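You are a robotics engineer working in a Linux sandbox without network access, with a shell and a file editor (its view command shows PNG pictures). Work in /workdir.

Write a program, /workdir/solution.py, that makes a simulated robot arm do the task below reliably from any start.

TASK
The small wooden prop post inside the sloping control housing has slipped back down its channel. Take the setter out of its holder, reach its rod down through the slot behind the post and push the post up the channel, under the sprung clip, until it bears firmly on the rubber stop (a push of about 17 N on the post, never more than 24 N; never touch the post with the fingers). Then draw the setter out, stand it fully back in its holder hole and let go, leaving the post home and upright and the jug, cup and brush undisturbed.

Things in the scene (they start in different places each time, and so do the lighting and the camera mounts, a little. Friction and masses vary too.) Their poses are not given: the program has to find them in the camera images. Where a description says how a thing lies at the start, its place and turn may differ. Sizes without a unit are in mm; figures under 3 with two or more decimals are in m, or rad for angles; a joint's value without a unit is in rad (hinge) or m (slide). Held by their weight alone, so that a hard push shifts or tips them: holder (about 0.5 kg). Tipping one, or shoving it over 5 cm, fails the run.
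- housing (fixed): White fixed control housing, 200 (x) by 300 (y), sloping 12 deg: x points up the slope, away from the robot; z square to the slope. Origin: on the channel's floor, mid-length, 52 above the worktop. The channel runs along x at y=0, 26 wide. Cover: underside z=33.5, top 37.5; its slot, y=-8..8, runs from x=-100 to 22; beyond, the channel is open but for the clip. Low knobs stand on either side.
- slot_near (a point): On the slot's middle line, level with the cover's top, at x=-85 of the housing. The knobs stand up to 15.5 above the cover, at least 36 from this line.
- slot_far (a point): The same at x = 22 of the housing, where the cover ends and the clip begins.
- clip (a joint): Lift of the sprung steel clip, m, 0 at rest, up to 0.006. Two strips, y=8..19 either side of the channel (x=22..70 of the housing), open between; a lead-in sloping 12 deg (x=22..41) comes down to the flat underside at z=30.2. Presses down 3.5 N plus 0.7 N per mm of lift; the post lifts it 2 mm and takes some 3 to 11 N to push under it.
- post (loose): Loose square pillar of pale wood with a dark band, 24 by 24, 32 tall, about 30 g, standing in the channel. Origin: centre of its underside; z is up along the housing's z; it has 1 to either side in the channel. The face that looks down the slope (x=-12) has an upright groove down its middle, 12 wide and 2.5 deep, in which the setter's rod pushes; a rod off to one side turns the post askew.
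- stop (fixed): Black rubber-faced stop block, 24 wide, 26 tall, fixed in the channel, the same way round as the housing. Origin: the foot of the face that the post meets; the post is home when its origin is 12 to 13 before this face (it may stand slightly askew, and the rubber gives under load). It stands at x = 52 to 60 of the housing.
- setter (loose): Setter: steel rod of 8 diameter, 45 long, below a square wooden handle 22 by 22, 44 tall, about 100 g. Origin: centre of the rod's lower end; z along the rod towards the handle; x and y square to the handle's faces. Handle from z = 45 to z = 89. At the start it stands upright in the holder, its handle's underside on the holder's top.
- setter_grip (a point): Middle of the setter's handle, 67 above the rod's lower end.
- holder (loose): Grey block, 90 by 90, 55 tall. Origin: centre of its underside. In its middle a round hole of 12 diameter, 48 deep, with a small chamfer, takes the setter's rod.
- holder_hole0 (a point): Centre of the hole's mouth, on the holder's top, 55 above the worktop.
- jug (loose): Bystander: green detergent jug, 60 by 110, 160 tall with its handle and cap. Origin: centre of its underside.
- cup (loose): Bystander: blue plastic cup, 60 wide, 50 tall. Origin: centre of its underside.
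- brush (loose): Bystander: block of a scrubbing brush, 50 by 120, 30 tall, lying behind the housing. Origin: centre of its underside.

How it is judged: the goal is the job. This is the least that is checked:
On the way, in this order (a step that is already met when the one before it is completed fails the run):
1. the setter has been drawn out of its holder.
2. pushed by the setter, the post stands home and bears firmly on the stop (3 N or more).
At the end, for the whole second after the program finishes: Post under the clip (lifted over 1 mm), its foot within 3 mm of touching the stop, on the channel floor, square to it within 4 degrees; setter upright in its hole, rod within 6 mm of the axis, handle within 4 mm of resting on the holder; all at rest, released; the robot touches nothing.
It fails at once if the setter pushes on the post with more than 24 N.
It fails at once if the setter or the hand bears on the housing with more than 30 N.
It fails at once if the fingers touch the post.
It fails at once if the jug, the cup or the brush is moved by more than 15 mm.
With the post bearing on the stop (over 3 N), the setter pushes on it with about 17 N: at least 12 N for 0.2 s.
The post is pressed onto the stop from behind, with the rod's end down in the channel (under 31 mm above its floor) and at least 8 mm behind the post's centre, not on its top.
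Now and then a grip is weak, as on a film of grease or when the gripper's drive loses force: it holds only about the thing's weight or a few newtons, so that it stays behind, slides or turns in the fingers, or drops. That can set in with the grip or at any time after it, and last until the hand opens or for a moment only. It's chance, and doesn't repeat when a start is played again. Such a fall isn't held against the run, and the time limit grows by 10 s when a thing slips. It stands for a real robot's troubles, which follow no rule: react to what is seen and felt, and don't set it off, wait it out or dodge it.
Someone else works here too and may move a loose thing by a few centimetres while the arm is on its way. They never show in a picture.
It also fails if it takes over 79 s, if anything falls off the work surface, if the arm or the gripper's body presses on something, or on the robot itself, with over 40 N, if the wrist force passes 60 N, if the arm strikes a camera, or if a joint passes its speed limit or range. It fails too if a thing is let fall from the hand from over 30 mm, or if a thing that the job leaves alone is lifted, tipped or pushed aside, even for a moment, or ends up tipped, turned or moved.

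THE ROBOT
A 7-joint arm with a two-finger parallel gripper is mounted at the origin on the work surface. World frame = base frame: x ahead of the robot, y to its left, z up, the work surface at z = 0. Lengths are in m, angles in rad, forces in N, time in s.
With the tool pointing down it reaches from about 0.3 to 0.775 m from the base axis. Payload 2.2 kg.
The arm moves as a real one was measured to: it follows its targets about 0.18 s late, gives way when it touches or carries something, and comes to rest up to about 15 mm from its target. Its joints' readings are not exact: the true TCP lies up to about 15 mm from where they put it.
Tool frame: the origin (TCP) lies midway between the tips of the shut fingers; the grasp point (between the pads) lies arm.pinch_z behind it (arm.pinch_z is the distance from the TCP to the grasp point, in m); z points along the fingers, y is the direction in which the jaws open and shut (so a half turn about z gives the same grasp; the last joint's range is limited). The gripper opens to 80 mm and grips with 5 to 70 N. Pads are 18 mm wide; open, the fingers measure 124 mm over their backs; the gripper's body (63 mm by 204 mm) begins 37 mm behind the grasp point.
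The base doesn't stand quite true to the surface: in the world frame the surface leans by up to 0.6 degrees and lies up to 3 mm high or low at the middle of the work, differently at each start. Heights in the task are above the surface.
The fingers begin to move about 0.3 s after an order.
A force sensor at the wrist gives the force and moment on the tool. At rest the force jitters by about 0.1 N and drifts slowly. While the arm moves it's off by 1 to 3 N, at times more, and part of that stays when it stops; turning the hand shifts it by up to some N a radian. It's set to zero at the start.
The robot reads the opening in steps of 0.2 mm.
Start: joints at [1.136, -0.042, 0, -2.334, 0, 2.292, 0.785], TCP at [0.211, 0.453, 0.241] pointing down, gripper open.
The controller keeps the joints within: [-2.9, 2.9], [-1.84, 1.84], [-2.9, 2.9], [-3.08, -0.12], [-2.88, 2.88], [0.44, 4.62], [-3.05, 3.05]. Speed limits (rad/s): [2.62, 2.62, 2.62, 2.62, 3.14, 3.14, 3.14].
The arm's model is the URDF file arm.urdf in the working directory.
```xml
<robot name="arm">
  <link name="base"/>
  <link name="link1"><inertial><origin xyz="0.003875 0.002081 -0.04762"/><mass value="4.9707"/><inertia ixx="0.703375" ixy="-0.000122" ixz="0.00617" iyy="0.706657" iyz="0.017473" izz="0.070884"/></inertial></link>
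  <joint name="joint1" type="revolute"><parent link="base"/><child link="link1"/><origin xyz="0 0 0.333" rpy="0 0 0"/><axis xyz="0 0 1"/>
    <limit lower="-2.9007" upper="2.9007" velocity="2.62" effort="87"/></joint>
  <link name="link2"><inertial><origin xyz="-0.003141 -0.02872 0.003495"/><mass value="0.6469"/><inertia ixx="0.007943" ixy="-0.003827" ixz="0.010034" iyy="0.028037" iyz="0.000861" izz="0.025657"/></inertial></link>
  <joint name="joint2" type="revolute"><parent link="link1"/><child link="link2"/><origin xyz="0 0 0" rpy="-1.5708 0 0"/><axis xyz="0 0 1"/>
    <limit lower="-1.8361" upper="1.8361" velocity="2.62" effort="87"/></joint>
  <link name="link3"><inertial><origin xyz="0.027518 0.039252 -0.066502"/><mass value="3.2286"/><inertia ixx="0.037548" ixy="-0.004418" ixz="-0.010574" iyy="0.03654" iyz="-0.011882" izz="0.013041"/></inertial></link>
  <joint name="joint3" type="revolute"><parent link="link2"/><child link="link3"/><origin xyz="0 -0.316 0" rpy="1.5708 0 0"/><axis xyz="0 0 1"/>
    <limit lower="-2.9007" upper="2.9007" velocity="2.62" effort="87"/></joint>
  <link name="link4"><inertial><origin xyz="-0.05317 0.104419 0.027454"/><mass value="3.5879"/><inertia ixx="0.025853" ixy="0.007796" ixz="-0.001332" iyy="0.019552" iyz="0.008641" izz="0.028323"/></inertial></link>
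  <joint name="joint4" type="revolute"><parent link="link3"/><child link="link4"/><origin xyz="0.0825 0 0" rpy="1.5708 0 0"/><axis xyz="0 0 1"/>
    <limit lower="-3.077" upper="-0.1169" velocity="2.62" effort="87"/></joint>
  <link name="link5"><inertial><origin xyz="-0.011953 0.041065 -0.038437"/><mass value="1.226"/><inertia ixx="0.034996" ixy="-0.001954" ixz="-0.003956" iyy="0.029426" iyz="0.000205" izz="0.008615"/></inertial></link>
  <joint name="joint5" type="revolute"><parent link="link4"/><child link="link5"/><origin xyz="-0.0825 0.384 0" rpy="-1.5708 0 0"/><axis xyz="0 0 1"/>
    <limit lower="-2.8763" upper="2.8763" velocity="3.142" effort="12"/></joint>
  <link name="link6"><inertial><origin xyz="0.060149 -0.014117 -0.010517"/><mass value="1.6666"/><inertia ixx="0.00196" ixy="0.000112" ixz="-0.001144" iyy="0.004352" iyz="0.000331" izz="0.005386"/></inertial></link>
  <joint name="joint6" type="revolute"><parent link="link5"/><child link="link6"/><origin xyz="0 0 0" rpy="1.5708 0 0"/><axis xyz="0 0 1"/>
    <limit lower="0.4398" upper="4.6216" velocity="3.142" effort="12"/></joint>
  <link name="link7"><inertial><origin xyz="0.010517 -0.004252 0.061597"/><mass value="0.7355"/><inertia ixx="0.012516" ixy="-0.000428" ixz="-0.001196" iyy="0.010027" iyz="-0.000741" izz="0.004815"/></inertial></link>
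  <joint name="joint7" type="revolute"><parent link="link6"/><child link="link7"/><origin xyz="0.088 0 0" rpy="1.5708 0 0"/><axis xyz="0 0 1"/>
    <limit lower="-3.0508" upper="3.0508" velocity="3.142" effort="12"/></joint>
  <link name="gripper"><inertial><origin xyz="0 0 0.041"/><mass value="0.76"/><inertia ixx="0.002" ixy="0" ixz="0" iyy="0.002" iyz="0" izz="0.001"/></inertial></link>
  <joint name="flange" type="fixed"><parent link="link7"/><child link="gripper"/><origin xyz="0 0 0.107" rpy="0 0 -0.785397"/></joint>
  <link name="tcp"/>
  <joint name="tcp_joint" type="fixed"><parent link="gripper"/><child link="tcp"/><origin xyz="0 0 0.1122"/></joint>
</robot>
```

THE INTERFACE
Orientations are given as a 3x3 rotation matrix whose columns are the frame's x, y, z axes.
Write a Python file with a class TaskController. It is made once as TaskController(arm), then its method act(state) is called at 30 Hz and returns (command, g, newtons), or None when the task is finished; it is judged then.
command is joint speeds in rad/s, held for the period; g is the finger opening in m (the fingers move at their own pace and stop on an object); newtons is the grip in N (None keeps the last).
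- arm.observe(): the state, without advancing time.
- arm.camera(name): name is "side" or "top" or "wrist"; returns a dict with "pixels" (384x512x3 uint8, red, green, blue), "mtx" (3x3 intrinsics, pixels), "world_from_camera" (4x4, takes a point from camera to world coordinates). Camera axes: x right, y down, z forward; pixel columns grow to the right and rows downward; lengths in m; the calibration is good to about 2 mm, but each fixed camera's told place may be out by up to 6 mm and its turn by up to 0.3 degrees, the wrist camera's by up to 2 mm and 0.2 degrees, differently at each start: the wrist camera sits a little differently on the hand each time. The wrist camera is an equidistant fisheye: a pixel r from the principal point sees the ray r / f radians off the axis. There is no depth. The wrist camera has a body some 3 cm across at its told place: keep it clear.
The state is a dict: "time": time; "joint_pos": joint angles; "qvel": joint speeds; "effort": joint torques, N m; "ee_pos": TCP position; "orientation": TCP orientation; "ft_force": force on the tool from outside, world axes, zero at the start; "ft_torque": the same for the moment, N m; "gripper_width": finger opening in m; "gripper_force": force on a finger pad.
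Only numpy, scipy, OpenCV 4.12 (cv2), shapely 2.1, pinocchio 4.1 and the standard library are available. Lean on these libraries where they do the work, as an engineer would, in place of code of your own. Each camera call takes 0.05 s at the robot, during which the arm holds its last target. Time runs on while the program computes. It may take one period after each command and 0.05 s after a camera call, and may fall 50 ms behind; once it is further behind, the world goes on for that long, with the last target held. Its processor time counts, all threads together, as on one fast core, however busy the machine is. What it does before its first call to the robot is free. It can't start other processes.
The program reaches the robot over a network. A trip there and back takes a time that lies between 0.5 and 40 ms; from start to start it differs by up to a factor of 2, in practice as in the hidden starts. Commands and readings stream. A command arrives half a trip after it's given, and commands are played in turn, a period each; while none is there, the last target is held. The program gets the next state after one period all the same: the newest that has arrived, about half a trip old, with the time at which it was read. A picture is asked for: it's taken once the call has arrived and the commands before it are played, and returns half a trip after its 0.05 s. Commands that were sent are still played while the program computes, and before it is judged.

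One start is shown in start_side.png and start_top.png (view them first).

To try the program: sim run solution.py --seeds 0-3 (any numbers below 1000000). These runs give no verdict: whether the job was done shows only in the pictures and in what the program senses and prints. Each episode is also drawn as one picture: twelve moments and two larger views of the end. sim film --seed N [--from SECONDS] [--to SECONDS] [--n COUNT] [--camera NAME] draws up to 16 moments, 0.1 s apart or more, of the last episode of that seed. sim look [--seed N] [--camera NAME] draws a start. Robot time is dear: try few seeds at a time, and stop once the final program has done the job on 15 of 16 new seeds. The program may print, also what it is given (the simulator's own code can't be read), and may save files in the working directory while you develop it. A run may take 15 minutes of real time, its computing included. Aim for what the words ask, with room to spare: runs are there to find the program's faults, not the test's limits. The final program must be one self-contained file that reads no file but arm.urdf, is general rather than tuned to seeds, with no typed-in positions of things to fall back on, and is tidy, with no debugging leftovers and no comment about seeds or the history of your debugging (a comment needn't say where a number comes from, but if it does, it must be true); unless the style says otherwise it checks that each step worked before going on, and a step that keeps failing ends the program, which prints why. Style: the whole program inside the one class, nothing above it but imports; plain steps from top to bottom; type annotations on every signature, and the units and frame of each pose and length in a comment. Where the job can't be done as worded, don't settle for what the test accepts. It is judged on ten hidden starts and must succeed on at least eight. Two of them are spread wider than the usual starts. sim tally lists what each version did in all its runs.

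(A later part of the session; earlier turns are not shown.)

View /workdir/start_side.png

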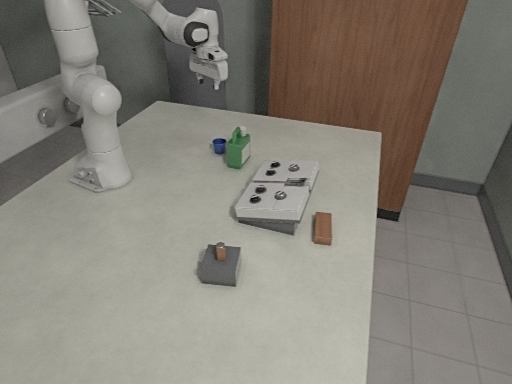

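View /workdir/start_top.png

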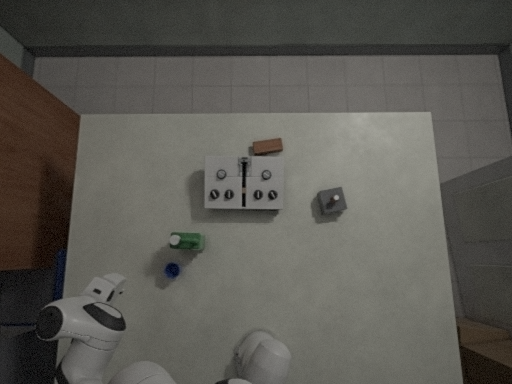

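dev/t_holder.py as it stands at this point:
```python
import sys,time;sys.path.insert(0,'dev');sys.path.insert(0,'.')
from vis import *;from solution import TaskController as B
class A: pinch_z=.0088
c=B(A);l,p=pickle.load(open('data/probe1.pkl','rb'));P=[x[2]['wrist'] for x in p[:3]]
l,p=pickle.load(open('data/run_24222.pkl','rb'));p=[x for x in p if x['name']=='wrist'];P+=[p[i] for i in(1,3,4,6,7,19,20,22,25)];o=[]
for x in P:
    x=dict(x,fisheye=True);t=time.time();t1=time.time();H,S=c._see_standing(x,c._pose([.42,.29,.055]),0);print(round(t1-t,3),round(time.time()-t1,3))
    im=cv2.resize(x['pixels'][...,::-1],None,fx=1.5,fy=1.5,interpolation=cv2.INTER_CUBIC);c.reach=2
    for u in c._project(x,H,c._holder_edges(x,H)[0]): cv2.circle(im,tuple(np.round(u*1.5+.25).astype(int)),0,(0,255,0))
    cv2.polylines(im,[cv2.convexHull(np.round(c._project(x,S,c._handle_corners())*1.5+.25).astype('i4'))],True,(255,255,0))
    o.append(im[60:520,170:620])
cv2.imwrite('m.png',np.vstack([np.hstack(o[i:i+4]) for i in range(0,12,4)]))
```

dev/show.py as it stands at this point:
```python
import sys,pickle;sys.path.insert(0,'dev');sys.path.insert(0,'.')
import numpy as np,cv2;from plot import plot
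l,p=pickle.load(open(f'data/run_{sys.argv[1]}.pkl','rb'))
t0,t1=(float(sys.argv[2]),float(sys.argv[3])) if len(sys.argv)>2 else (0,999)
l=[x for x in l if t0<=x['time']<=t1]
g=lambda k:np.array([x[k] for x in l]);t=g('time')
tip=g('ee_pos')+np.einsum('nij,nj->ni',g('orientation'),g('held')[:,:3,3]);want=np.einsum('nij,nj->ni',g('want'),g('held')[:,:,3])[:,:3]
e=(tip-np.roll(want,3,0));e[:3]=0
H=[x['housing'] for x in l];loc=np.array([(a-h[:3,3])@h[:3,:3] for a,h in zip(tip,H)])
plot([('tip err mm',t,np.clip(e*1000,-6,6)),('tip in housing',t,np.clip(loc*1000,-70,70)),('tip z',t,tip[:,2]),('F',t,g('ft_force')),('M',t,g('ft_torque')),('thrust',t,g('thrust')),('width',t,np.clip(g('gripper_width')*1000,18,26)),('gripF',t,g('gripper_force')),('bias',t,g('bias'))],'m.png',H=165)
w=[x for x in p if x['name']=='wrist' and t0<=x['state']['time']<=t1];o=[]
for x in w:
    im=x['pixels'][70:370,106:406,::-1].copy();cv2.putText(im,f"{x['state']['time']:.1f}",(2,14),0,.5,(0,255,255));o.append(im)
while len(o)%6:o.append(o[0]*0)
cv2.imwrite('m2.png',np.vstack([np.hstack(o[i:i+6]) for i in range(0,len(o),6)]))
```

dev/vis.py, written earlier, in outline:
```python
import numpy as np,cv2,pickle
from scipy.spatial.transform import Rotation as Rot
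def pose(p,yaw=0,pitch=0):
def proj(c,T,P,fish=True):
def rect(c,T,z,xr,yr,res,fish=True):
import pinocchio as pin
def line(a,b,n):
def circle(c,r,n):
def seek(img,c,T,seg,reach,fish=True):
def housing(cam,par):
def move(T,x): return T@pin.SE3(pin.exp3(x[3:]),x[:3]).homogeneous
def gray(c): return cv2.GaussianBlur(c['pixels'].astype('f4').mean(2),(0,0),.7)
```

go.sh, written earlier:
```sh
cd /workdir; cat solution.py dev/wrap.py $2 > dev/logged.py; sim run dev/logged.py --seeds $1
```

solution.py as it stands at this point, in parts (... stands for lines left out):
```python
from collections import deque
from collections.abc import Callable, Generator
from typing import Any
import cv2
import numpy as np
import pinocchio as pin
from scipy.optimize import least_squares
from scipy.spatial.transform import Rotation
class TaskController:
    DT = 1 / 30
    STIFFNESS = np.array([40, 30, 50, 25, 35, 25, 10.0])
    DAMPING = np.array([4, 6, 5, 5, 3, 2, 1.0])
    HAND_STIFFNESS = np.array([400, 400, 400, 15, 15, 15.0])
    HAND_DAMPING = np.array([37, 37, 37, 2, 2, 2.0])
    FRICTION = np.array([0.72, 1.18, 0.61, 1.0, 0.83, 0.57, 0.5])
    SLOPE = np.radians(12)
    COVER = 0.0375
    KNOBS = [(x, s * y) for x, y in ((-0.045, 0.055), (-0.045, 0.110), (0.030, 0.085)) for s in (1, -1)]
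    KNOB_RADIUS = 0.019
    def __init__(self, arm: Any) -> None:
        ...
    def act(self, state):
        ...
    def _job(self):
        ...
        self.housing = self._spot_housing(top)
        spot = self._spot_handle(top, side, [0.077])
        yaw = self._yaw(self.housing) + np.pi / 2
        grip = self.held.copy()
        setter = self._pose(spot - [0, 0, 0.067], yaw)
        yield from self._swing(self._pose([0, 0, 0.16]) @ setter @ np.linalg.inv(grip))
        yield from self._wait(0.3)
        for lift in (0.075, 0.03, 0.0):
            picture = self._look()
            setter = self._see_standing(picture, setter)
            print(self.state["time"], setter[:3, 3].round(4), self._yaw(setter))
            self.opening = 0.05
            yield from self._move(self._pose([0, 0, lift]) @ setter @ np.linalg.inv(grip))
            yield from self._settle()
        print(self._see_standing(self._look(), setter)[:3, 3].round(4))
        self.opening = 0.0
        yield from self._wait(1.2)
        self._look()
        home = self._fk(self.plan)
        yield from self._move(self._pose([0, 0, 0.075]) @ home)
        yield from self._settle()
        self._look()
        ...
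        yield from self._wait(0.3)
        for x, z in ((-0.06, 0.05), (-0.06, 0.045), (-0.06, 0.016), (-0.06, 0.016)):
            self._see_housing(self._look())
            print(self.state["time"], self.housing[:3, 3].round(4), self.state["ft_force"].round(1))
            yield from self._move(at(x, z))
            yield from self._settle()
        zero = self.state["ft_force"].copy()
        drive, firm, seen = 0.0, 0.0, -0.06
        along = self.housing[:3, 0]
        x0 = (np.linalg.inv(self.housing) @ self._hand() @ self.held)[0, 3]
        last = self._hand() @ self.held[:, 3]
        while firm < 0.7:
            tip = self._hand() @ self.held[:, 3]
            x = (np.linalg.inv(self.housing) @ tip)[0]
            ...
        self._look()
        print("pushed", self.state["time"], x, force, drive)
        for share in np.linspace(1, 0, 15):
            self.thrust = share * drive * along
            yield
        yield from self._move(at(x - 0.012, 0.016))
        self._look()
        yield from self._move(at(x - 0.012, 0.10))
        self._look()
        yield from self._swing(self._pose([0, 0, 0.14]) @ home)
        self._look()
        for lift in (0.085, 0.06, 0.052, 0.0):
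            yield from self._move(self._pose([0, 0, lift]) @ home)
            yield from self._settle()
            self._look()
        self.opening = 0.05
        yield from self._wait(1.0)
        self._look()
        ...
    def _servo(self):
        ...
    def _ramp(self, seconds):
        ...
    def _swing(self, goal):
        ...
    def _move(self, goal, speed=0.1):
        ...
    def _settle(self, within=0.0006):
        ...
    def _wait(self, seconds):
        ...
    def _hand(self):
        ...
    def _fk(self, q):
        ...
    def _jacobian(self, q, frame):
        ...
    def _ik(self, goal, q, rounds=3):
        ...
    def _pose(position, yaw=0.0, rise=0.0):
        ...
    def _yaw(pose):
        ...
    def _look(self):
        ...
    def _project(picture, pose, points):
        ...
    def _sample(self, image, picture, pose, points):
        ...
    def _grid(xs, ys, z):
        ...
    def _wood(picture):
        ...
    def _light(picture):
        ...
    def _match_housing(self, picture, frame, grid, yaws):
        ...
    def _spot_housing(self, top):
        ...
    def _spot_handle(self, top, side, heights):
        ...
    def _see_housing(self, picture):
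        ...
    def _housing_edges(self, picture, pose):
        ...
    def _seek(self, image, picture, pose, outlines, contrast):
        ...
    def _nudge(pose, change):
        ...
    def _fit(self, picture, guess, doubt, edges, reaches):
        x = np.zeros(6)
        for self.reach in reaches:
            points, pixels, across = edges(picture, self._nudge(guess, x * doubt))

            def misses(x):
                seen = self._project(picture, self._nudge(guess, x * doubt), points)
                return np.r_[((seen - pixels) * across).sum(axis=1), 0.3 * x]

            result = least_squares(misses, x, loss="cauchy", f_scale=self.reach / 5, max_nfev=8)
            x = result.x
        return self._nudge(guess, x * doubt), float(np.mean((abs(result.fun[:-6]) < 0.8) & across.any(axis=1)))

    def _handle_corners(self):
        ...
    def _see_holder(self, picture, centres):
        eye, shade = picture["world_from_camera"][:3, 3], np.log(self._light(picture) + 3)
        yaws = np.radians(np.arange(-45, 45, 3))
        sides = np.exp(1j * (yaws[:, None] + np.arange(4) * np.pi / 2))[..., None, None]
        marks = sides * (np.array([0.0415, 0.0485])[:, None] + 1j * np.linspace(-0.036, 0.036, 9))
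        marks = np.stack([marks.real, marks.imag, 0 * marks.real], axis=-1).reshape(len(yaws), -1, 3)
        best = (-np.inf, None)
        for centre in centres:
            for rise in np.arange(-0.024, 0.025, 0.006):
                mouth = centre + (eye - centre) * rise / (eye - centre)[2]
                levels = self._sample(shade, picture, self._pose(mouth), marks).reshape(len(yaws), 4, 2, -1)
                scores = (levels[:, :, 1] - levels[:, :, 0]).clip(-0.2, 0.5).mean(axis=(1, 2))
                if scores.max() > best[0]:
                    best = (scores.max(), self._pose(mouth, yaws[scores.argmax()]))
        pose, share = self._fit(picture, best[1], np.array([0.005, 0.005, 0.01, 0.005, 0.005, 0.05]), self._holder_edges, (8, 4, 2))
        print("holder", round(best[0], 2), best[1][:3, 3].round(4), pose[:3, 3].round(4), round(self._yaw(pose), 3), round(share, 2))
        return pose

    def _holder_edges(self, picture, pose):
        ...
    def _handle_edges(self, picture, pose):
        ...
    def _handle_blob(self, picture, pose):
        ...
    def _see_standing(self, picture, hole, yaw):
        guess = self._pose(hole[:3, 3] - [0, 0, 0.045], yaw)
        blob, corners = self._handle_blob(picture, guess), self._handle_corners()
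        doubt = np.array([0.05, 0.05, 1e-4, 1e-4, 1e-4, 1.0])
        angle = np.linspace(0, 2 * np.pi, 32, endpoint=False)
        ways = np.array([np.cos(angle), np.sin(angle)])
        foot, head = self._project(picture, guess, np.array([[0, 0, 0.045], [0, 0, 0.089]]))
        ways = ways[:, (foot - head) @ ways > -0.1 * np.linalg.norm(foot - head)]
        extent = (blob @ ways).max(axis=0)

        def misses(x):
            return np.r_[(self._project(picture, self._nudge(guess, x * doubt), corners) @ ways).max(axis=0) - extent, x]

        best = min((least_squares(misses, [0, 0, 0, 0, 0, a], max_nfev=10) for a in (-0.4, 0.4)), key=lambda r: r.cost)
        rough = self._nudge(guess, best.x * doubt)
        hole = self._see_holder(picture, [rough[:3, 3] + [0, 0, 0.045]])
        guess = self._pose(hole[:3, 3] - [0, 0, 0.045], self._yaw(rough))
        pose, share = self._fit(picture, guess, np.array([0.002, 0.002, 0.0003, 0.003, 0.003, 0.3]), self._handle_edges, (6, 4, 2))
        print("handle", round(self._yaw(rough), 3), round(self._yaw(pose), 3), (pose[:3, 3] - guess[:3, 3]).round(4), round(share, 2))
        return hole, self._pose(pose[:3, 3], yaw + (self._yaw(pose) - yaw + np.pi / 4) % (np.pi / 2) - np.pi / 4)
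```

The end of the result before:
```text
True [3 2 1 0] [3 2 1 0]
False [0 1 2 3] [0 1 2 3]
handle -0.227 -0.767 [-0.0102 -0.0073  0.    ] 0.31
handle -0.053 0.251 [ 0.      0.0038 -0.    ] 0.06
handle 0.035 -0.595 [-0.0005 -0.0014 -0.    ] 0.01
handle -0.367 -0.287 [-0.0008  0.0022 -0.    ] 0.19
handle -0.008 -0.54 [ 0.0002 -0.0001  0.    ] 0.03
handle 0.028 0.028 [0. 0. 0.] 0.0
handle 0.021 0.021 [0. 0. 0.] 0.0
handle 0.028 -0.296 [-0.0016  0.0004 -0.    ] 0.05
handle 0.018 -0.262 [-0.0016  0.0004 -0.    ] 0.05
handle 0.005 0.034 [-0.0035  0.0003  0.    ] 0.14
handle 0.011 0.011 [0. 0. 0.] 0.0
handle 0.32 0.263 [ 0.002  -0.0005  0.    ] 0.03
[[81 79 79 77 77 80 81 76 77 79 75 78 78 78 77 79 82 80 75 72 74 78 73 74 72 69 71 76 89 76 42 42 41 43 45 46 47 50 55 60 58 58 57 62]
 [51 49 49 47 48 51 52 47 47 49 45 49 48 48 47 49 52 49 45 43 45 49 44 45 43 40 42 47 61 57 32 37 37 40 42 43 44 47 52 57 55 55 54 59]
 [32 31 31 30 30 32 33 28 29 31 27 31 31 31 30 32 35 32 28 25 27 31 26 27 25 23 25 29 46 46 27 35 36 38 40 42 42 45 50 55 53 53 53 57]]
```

```bash
cd /workdir; python3 - <<'E'
s=open('solution.py').read()
s=s.replace("""                return np.r_[((seen - pixels) * across).sum(axis=1), 0.3 * x]

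            result = least_squares(misses, x, loss="cauchy", f_scale=self.reach / 5, max_nfev=8)
""","""                scale = self.reach / 3
                return np.r_[scale * np.arctan(((seen - pixels) * across).sum(axis=1) / scale), 0.7 * x]

            result = least_squares(misses, x, method="lm", xtol=1e-3, ftol=1e-3, x_scale=1.0)
""").replace("(abs(result.fun[:-6]) < 0.8)","(abs(result.fun[:-6]) < 0.6)")
s=s.replace("np.array([0.002, 0.002, 0.0003, 0.003, 0.003, 0.3])","np.array([0.002, 0.002, 0.0003, 1e-4, 1e-4, 0.3])")
s=s.replace("np.array([0.005, 0.005, 0.01, 0.005, 0.005, 0.05])","np.array([0.005, 0.005, 0.01, 0.02, 0.02, 0.05])")
a=s.index("        for lift in (0.075, 0.03, 0.0):");b=s.index("        self.opening = 0.0\n")
s=s[:a]+'''        self.hole = self._pose(spot - [0, 0, 0.022])
        for lift in (0.075, 0.03, 0.0):
            self.hole, setter = self._see_standing(self._look(), self.hole, yaw)
            self.opening = 0.05
            yield from self._move(self._pose([0, 0, lift]) @ setter @ np.linalg.inv(grip))
            yield from self._settle()
        self._look()
'''+s[b:]
a=s.index("        drive, firm, seen");b=s.index("        yield from self._move(at(x - 0.012, 0.10))")
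s=s[:a]+'''        aim, firm, seen, speed, free = -0.06, 0.0, -0.06, 0.0, self.bias.copy()
        while firm < 0.8:
            x = (np.linalg.inv(self.housing) @ self._hand() @ self.held)[0, 3]
            force = -(self.state["ft_force"] - zero) @ self.housing[:3, 0]
            lead = np.clip(0.0012 * (17.5 - force), -0.004, 0.008)
            speed += 0.4 * (np.clip(5 * (x + lead - aim), -0.02, 0.025 if x < 0.018 else 0.012) - speed)
            aim += speed * self.DT
            self.plan = self._ik(at(aim, 0.016), self.plan)
            firm = firm + self.DT if force > 15.5 else 0
            if x > 0.05 or self.state["time"] > 45:
                break
            if x > seen + 0.02:
                self._see_housing(self._look())
                seen = x
                print(self.state["time"], x, self.housing[:3, 3].round(4), self.state["ft_force"].round(1))
            yield
        self._look()
        print("pushed", self.state["time"], x, force)
        unload = (free - self.bias) / 24
        for u in self._ramp(0.81):
            self.bias += unload
            self.plan = self._ik(at(aim - 0.012 * u, 0.016), self.plan)
            yield
        yield from self._move(at(x - 0.012, 0.016))
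        self._look()
'''+s[b:]
s=s.replace("for lift in (0.085, 0.06, 0.052, 0.0):","for lift in (0.085, 0.06, 0.052, 0.03, 0.0):")
open('solution.py','w').write(s)
E
python3 dev/t_holder.py; bash dev/go.sh 0; python3 dev/show.py 24222
```

View /workdir/m.png

View /workdir/m2.png

```text
holder 0.46 [0.4442 0.2769 0.079 ] [0.443  0.2763 0.0686] -0.102 0.84
handle -0.227 0.097 [ 0.0009 -0.0007  0.    ] 0.71
0.0 0.152
holder 0.42 [0.4434 0.2769 0.073 ] [0.4407 0.277  0.0682] -0.1 0.9
handle -0.053 0.065 [ 0.0005 -0.0008  0.    ] 0.76
0.0 0.127
holder 0.45 [0.4405 0.2775 0.067 ] [0.4393 0.2775 0.0678] -0.1 0.97
handle 0.035 0.042 [ 0.0004 -0.0005 -0.0001] 0.68
0.0 0.135
holder 0.42 [0.444  0.2752 0.073 ] [0.446  0.2745 0.0695] -0.104 0.98
handle -0.367 -0.464 [-0.0027  0.0002  0.    ] 0.47
0.0 0.145
holder 0.36 [0.4432 0.2766 0.067 ] [0.4437 0.277  0.0681] -0.1 0.8
handle -0.008 0.02 [-0.0007 -0.0014  0.    ] 0.47
0.0 0.126
holder 0.34 [0.4449 0.2818 0.073 ] [0.4454 0.2789 0.0674] -0.096 0.51
handle 0.028 0.138 [-0.0005 -0.0003  0.    ] 0.28
0.0 0.181
holder 0.38 [0.4191 0.2807 0.061 ] [0.4193 0.2814 0.0674] -0.402 0.98
handle 0.021 -0.021 [0.0005 0.0005 0.0001] 0.62
0.0 0.143
holder 0.4 [0.4223 0.2826 0.073 ] [0.421  0.2801 0.0683] -0.404 1.0
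handle 0.028 -0.008 [0.0008 0.0005 0.    ] 0.79
0.0 0.13
holder 0.41 [0.4223 0.2824 0.073 ] [0.4211 0.2801 0.0685] -0.404 0.99
handle 0.018 0.01 [0.0008 0.0005 0.    ] 0.77
0.0 0.153
holder 0.39 [0.4214 0.2845 0.073 ] [0.4197 0.2811 0.0677] -0.402 1.0
handle 0.005 -0.0 [0.0006 0.0006 0.    ] 0.63
0.0 0.17
holder 0.34 [0.421  0.2859 0.073 ] [0.4221 0.2865 0.0697] -0.376 0.45
handle 0.011 -0.039 [-0.0024 -0.0037  0.0001] 0.59
0.0 0.182
holder 0.47 [0.4433 0.2868 0.067 ] [0.4444 0.2854 0.0681] -0.453 1.0
handle 0.32 0.333 [-0.0015  0.0008  0.0001] 0.59
0.0 0.168
seed 0: ran (35.78 s)
  peaks (forces smoothed over 0.04 s; joint_speed as a share of its limit): {'wrist_N': 17.48, 'joint_speed': 0.31}
  printed:
    holder 0.42 [0.4443 0.2749 0.073 ] [0.446  0.2745 0.0696] -0.104 0.97
    handle 1.4 1.543 [-0.     -0.0009  0.    ] 0.59
    holder 0.42 [0.4436 0.2746 0.0696] [0.4449 0.2758 0.0686] -0.104 1.0
    handle 1.548 1.548 [-0.0004 -0.0008  0.0001] 0.59
    holder 0.36 [0.4427 0.2754 0.0686] [0.4438 0.2766 0.068 ] -0.1 0.83
    handle 1.506 1.53 [-0.0007 -0.001   0.0002] 0.56
    housing [ 0.012 -0.004  0.038] 0.56 0.77
    11.0583 [0.5458 0.0022 0.0661] [ 0.   0.1 -0.9]
    housing [0.    0.004 0.038] 0.5 0.7
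    12.175 [0.5446 0.0035 0.0655] [-0.1 -0.  -1.1]
    housing [0.    0.    0.038] 0.52 0.71
    12.7917 [0.5446 0.0037 0.0654] [-0.2  0.3 -0.9]
    housing [0.    0.    0.038] 0.49 0.64
    14.2083 [0.5437 0.0042 0.0649] [-0.1  0.2 -0.7]
    housing [0.    0.    0.038] 0.43 0.57
    15.7333 -0.03967617851139039 [0.544  0.0035 0.0648] [ 0.4  0.3 -0.7]
    housing [0.    0.    0.038] 0.48 0.56
    16.6167 -0.018959077922825234 [0.5445 0.0025 0.0646] [-0.4 -0.  -1.2]
    housing [0.004 0.    0.038] 0.46 0.6
    17.5 0.0017728743711489603 [0.5444 0.0016 0.0646] [-0.4  0.2 -1.2]
    housing [0.    0.    0.038] 0.41 0.57
    18.4833 0.022594197697342576 [0.5445 0.0007 0.0644] [-2.   0.7 -1.5]
    pushed 22.7083 0.03394986017619543 16.5139346850455
    LOG 24222
seed 0 drawn, picture: /workdir/pics/film_29_0.png
1 run
```

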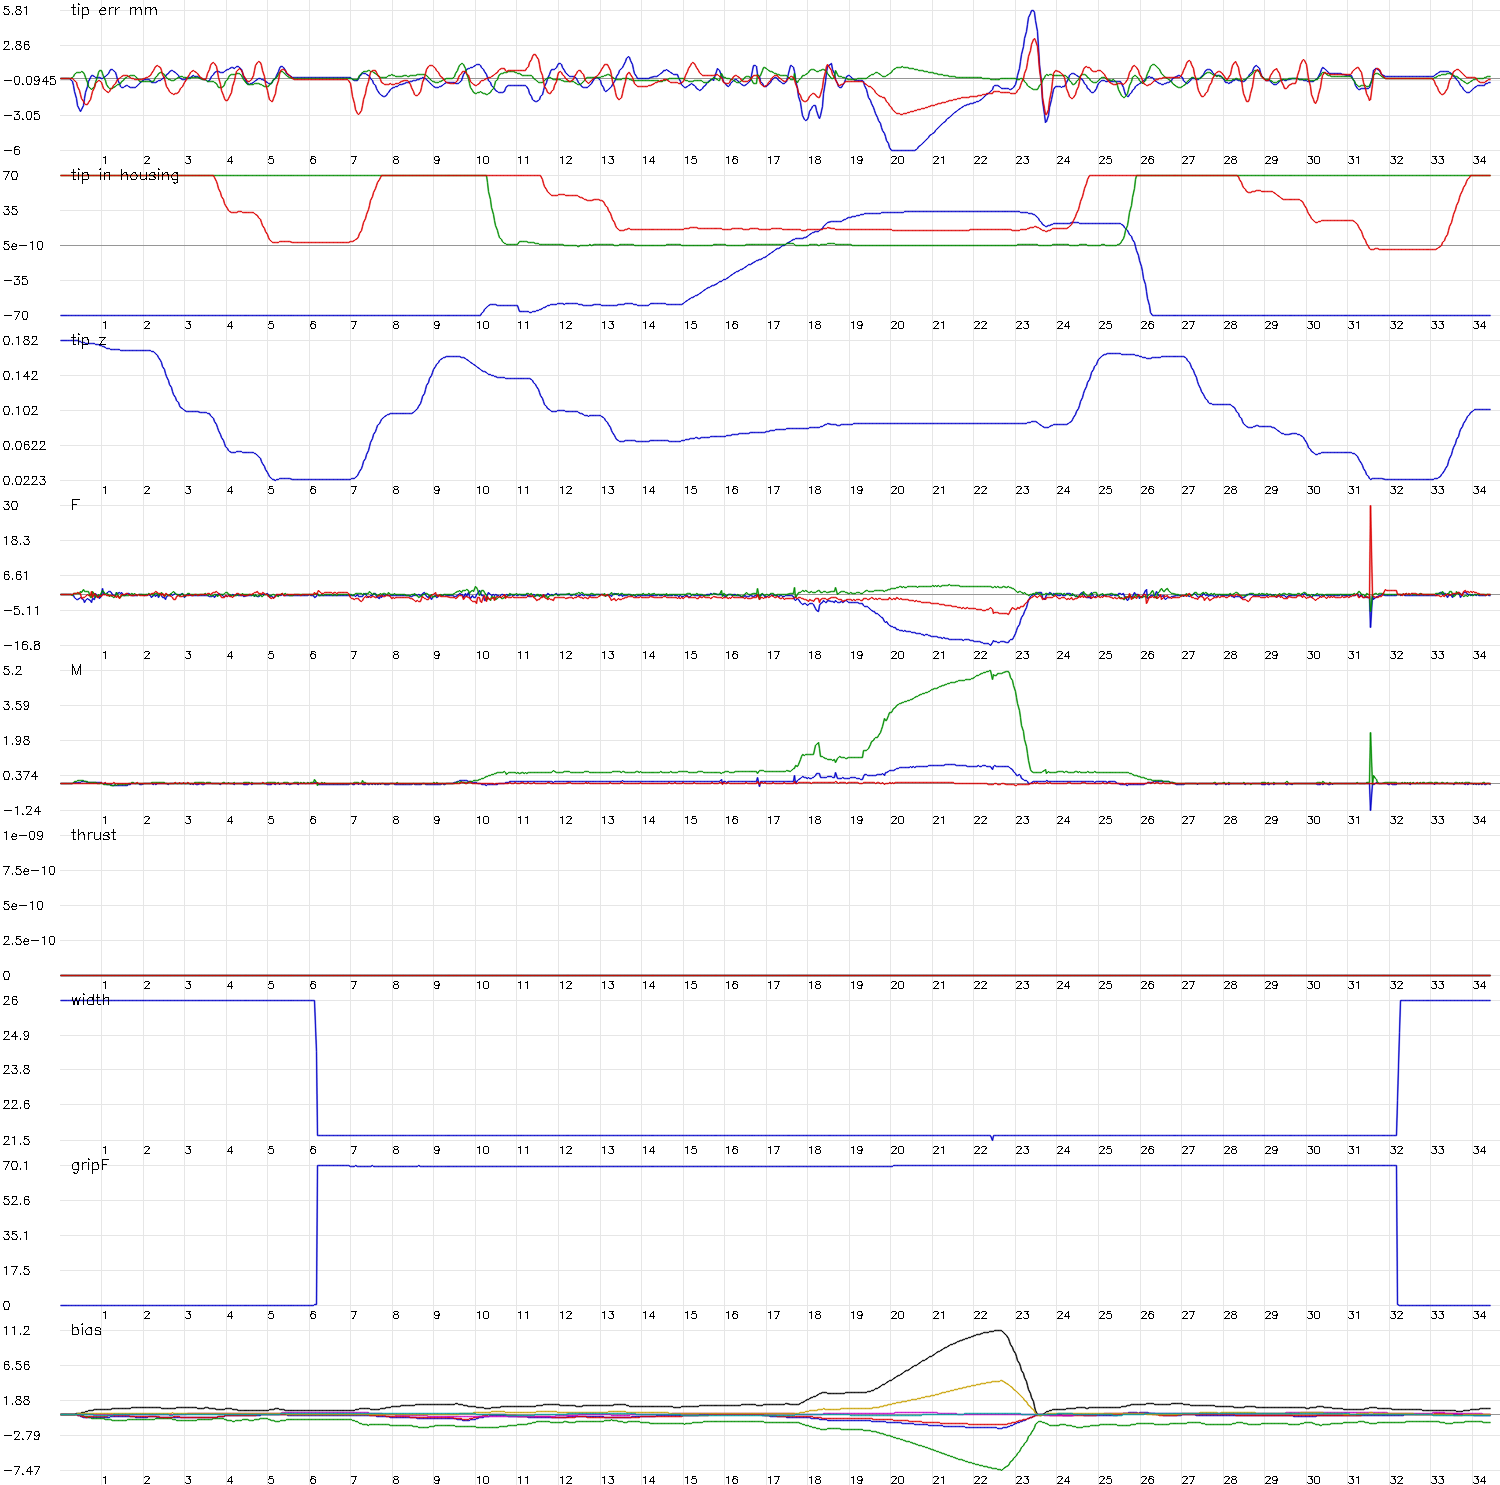

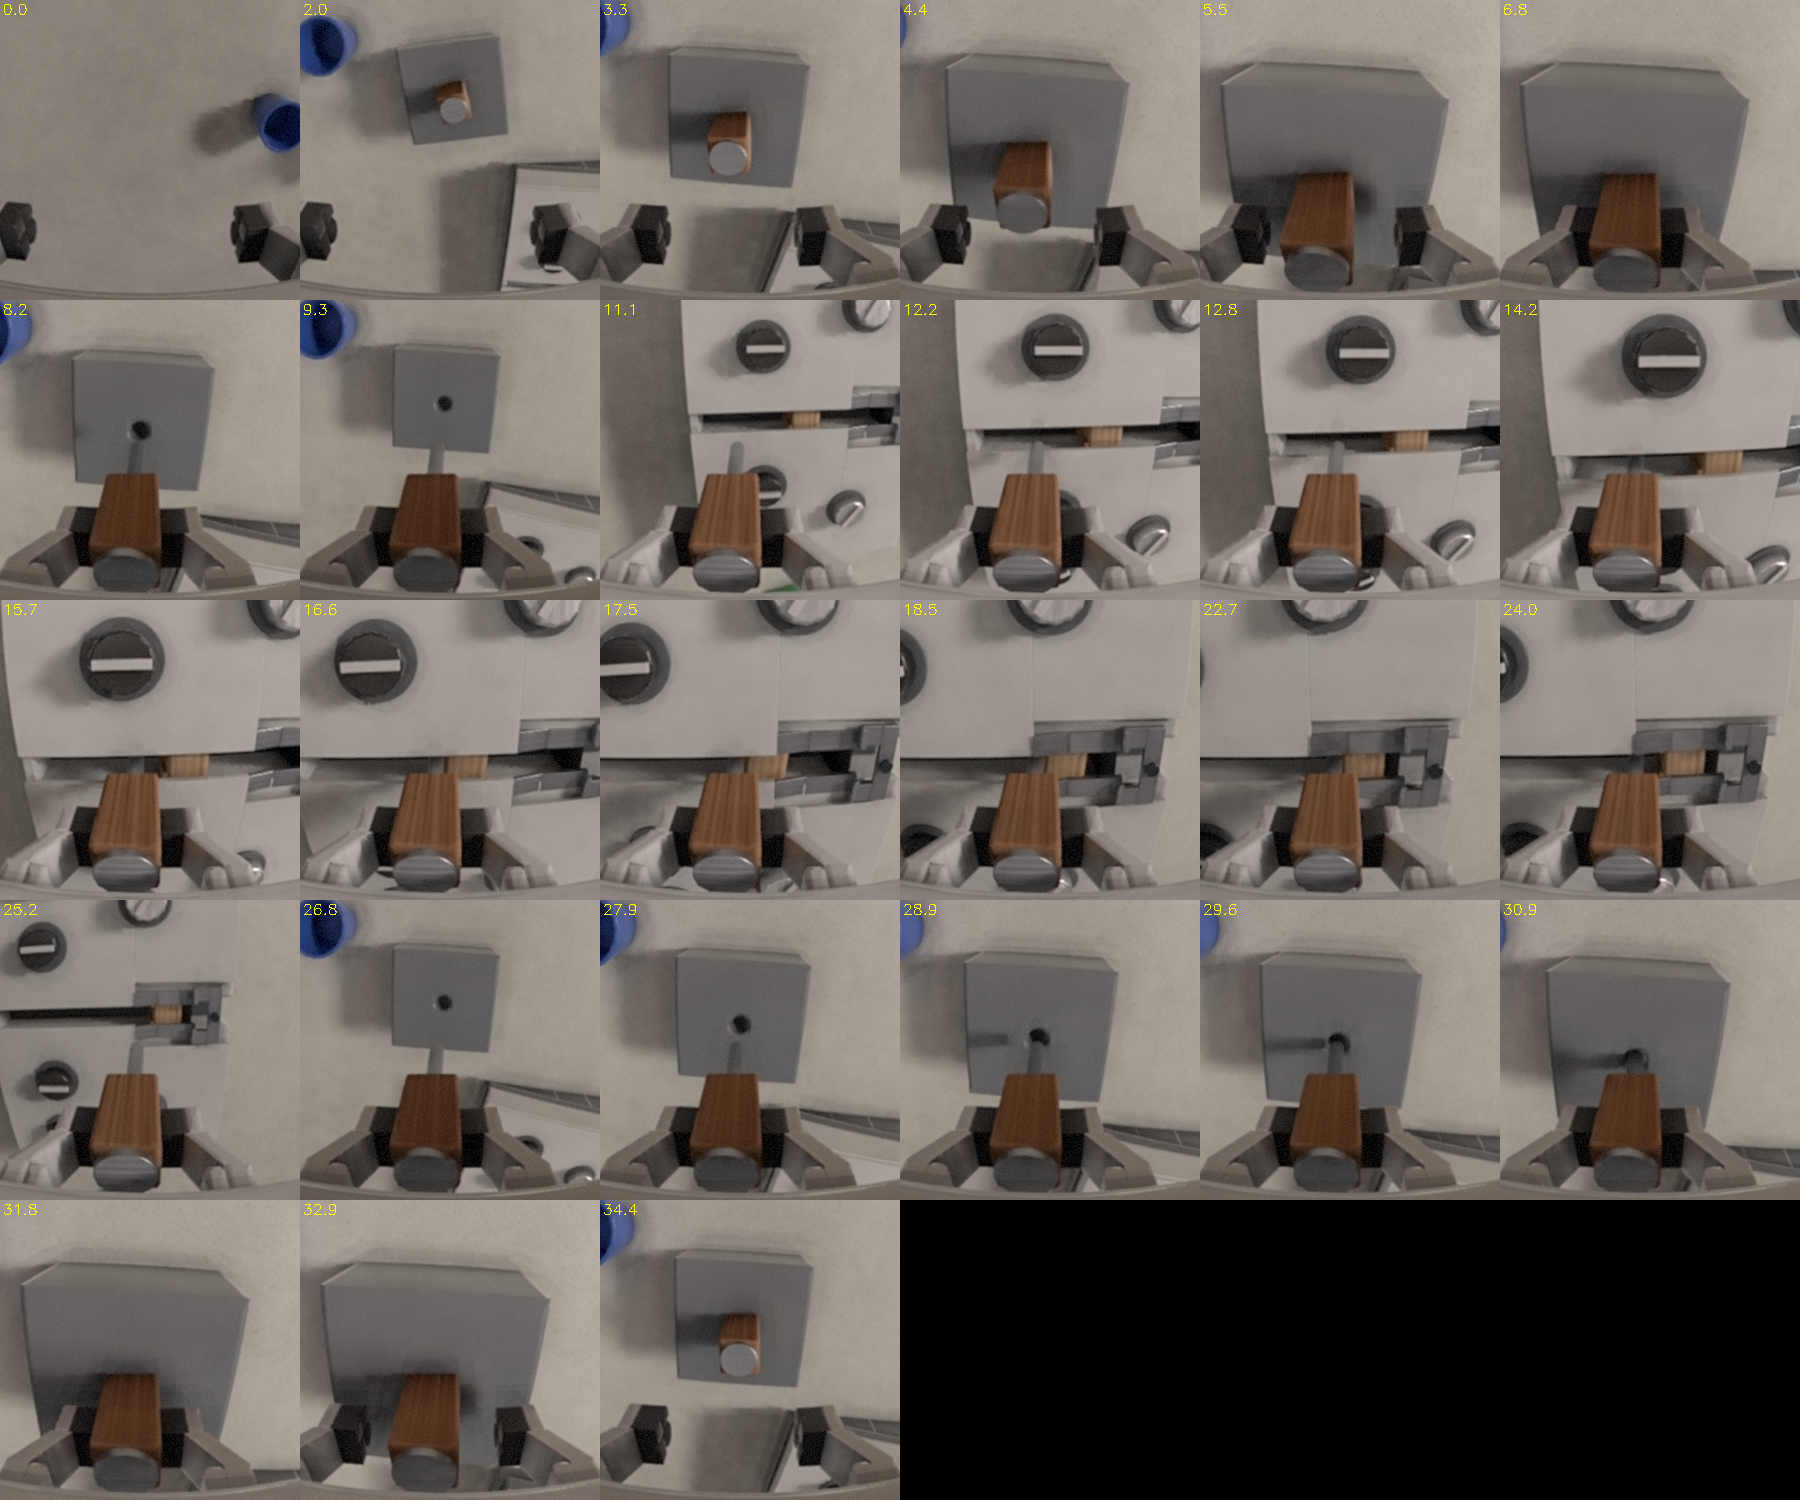

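```bash
cd /workdir; cat > dev/t_held.py <<'E'
import sys,time;sys.path.insert(0,'dev');sys.path.insert(0,'.')
from vis import *;from solution import TaskController as B
np.set_printoptions(precision=2,suppress=True,linewidth=150)
class A: pinch_z=.0088
c=B(A);l,p=pickle.load(open('data/run_24222.pkl','rb'));p=[x for x in p if x['name']=='wrist'];c.state=p[0]['state'];mount=np.linalg.inv(c._hand())@p[0]['world_from_camera'];o=[]
for i in (5,6,7,8,10,14,16,19):
    x=dict(p[i],fisheye=True,world_from_camera=mount)
    S,sh=c._fit(x,c.held,np.array([.005,.005,.005,.03,.1,.03]),c._handle_edges,(6,4,2))
    D=np.linalg.inv(c.held)@S;print(i,D[:3,3]*1000,(D@[0,0,.067,1])[:3]*1000,np.degrees(pin.log3(D[:3,:3])),sh)
    k=5;im=cv2.resize(x['pixels'][...,::-1],None,fx=k,fy=k,interpolation=cv2.INTER_CUBIC);im=(255*(im/255)**.7).astype('u1');f=lambda u:np.round(u*k+(k-1)/2).astype('i4')
    for T,col in((c.held,(255,255,0)),(S,(0,0,255))):
        cv2.polylines(im,[cv2.convexHull(f(c._project(x,T,c._handle_corners())))],True,col)
        cv2.polylines(im,[f(c._project(x,T,circle([0,0,0],.004,16)[:,0]))],True,col)
    cv2.polylines(im,[f(c._project(x,c.held,circle([0,0,.089],.0105,30)[:,0]))],True,(0,255,255))
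    for u in c._handle_edges(x,S)[1]:cv2.circle(im,f(u),2,(0,255,0))
    o.append(im[200*k:370*k,190*k:280*k])
cv2.imwrite('m.png',np.vstack([np.hstack(o[i:i+4]) for i in range(0,8,4)]))
E
python3 dev/t_held.py
```

View /workdir/m.png

View /workdir/pics/film_29_0.png

```text
5 [-2.81 -1.47 -0.28] [ 0.23 -1.48 66.66] [0.02 2.6  0.54] 0.7692307692307693
6 [-2.4  -1.87 -0.7 ] [-0.14 -1.56 66.26] [-0.25  1.94  1.18] 0.7435897435897436
7 [-3.06 -2.07 -0.48] [-0.09 -1.65 66.45] [-0.32  2.55  1.42] 0.7564102564102564
8 [-2.68 -2.46 -1.29] [-0.49 -1.69 65.67] [-0.64  1.88  1.48] 0.7435897435897436
10 [-3.95 -2.17 -1.55] [-0.42 -1.71 65.36] [-0.34  3.03  1.84] 0.7564102564102564
14 [-2.07 -1.89 -1.28] [-0.43 -1.57 65.7 ] [-0.26  1.41  1.25] 0.7564102564102564
16 [-1.62 -1.05 -1.16] [-0.59 -1.55 65.83] [0.44 0.87 1.23] 0.717948717948718
19 [-4.16 -1.66 -1.05] [-0.37 -1.66 65.84] [0.03 3.24 1.12] 0.7307692307692307
```

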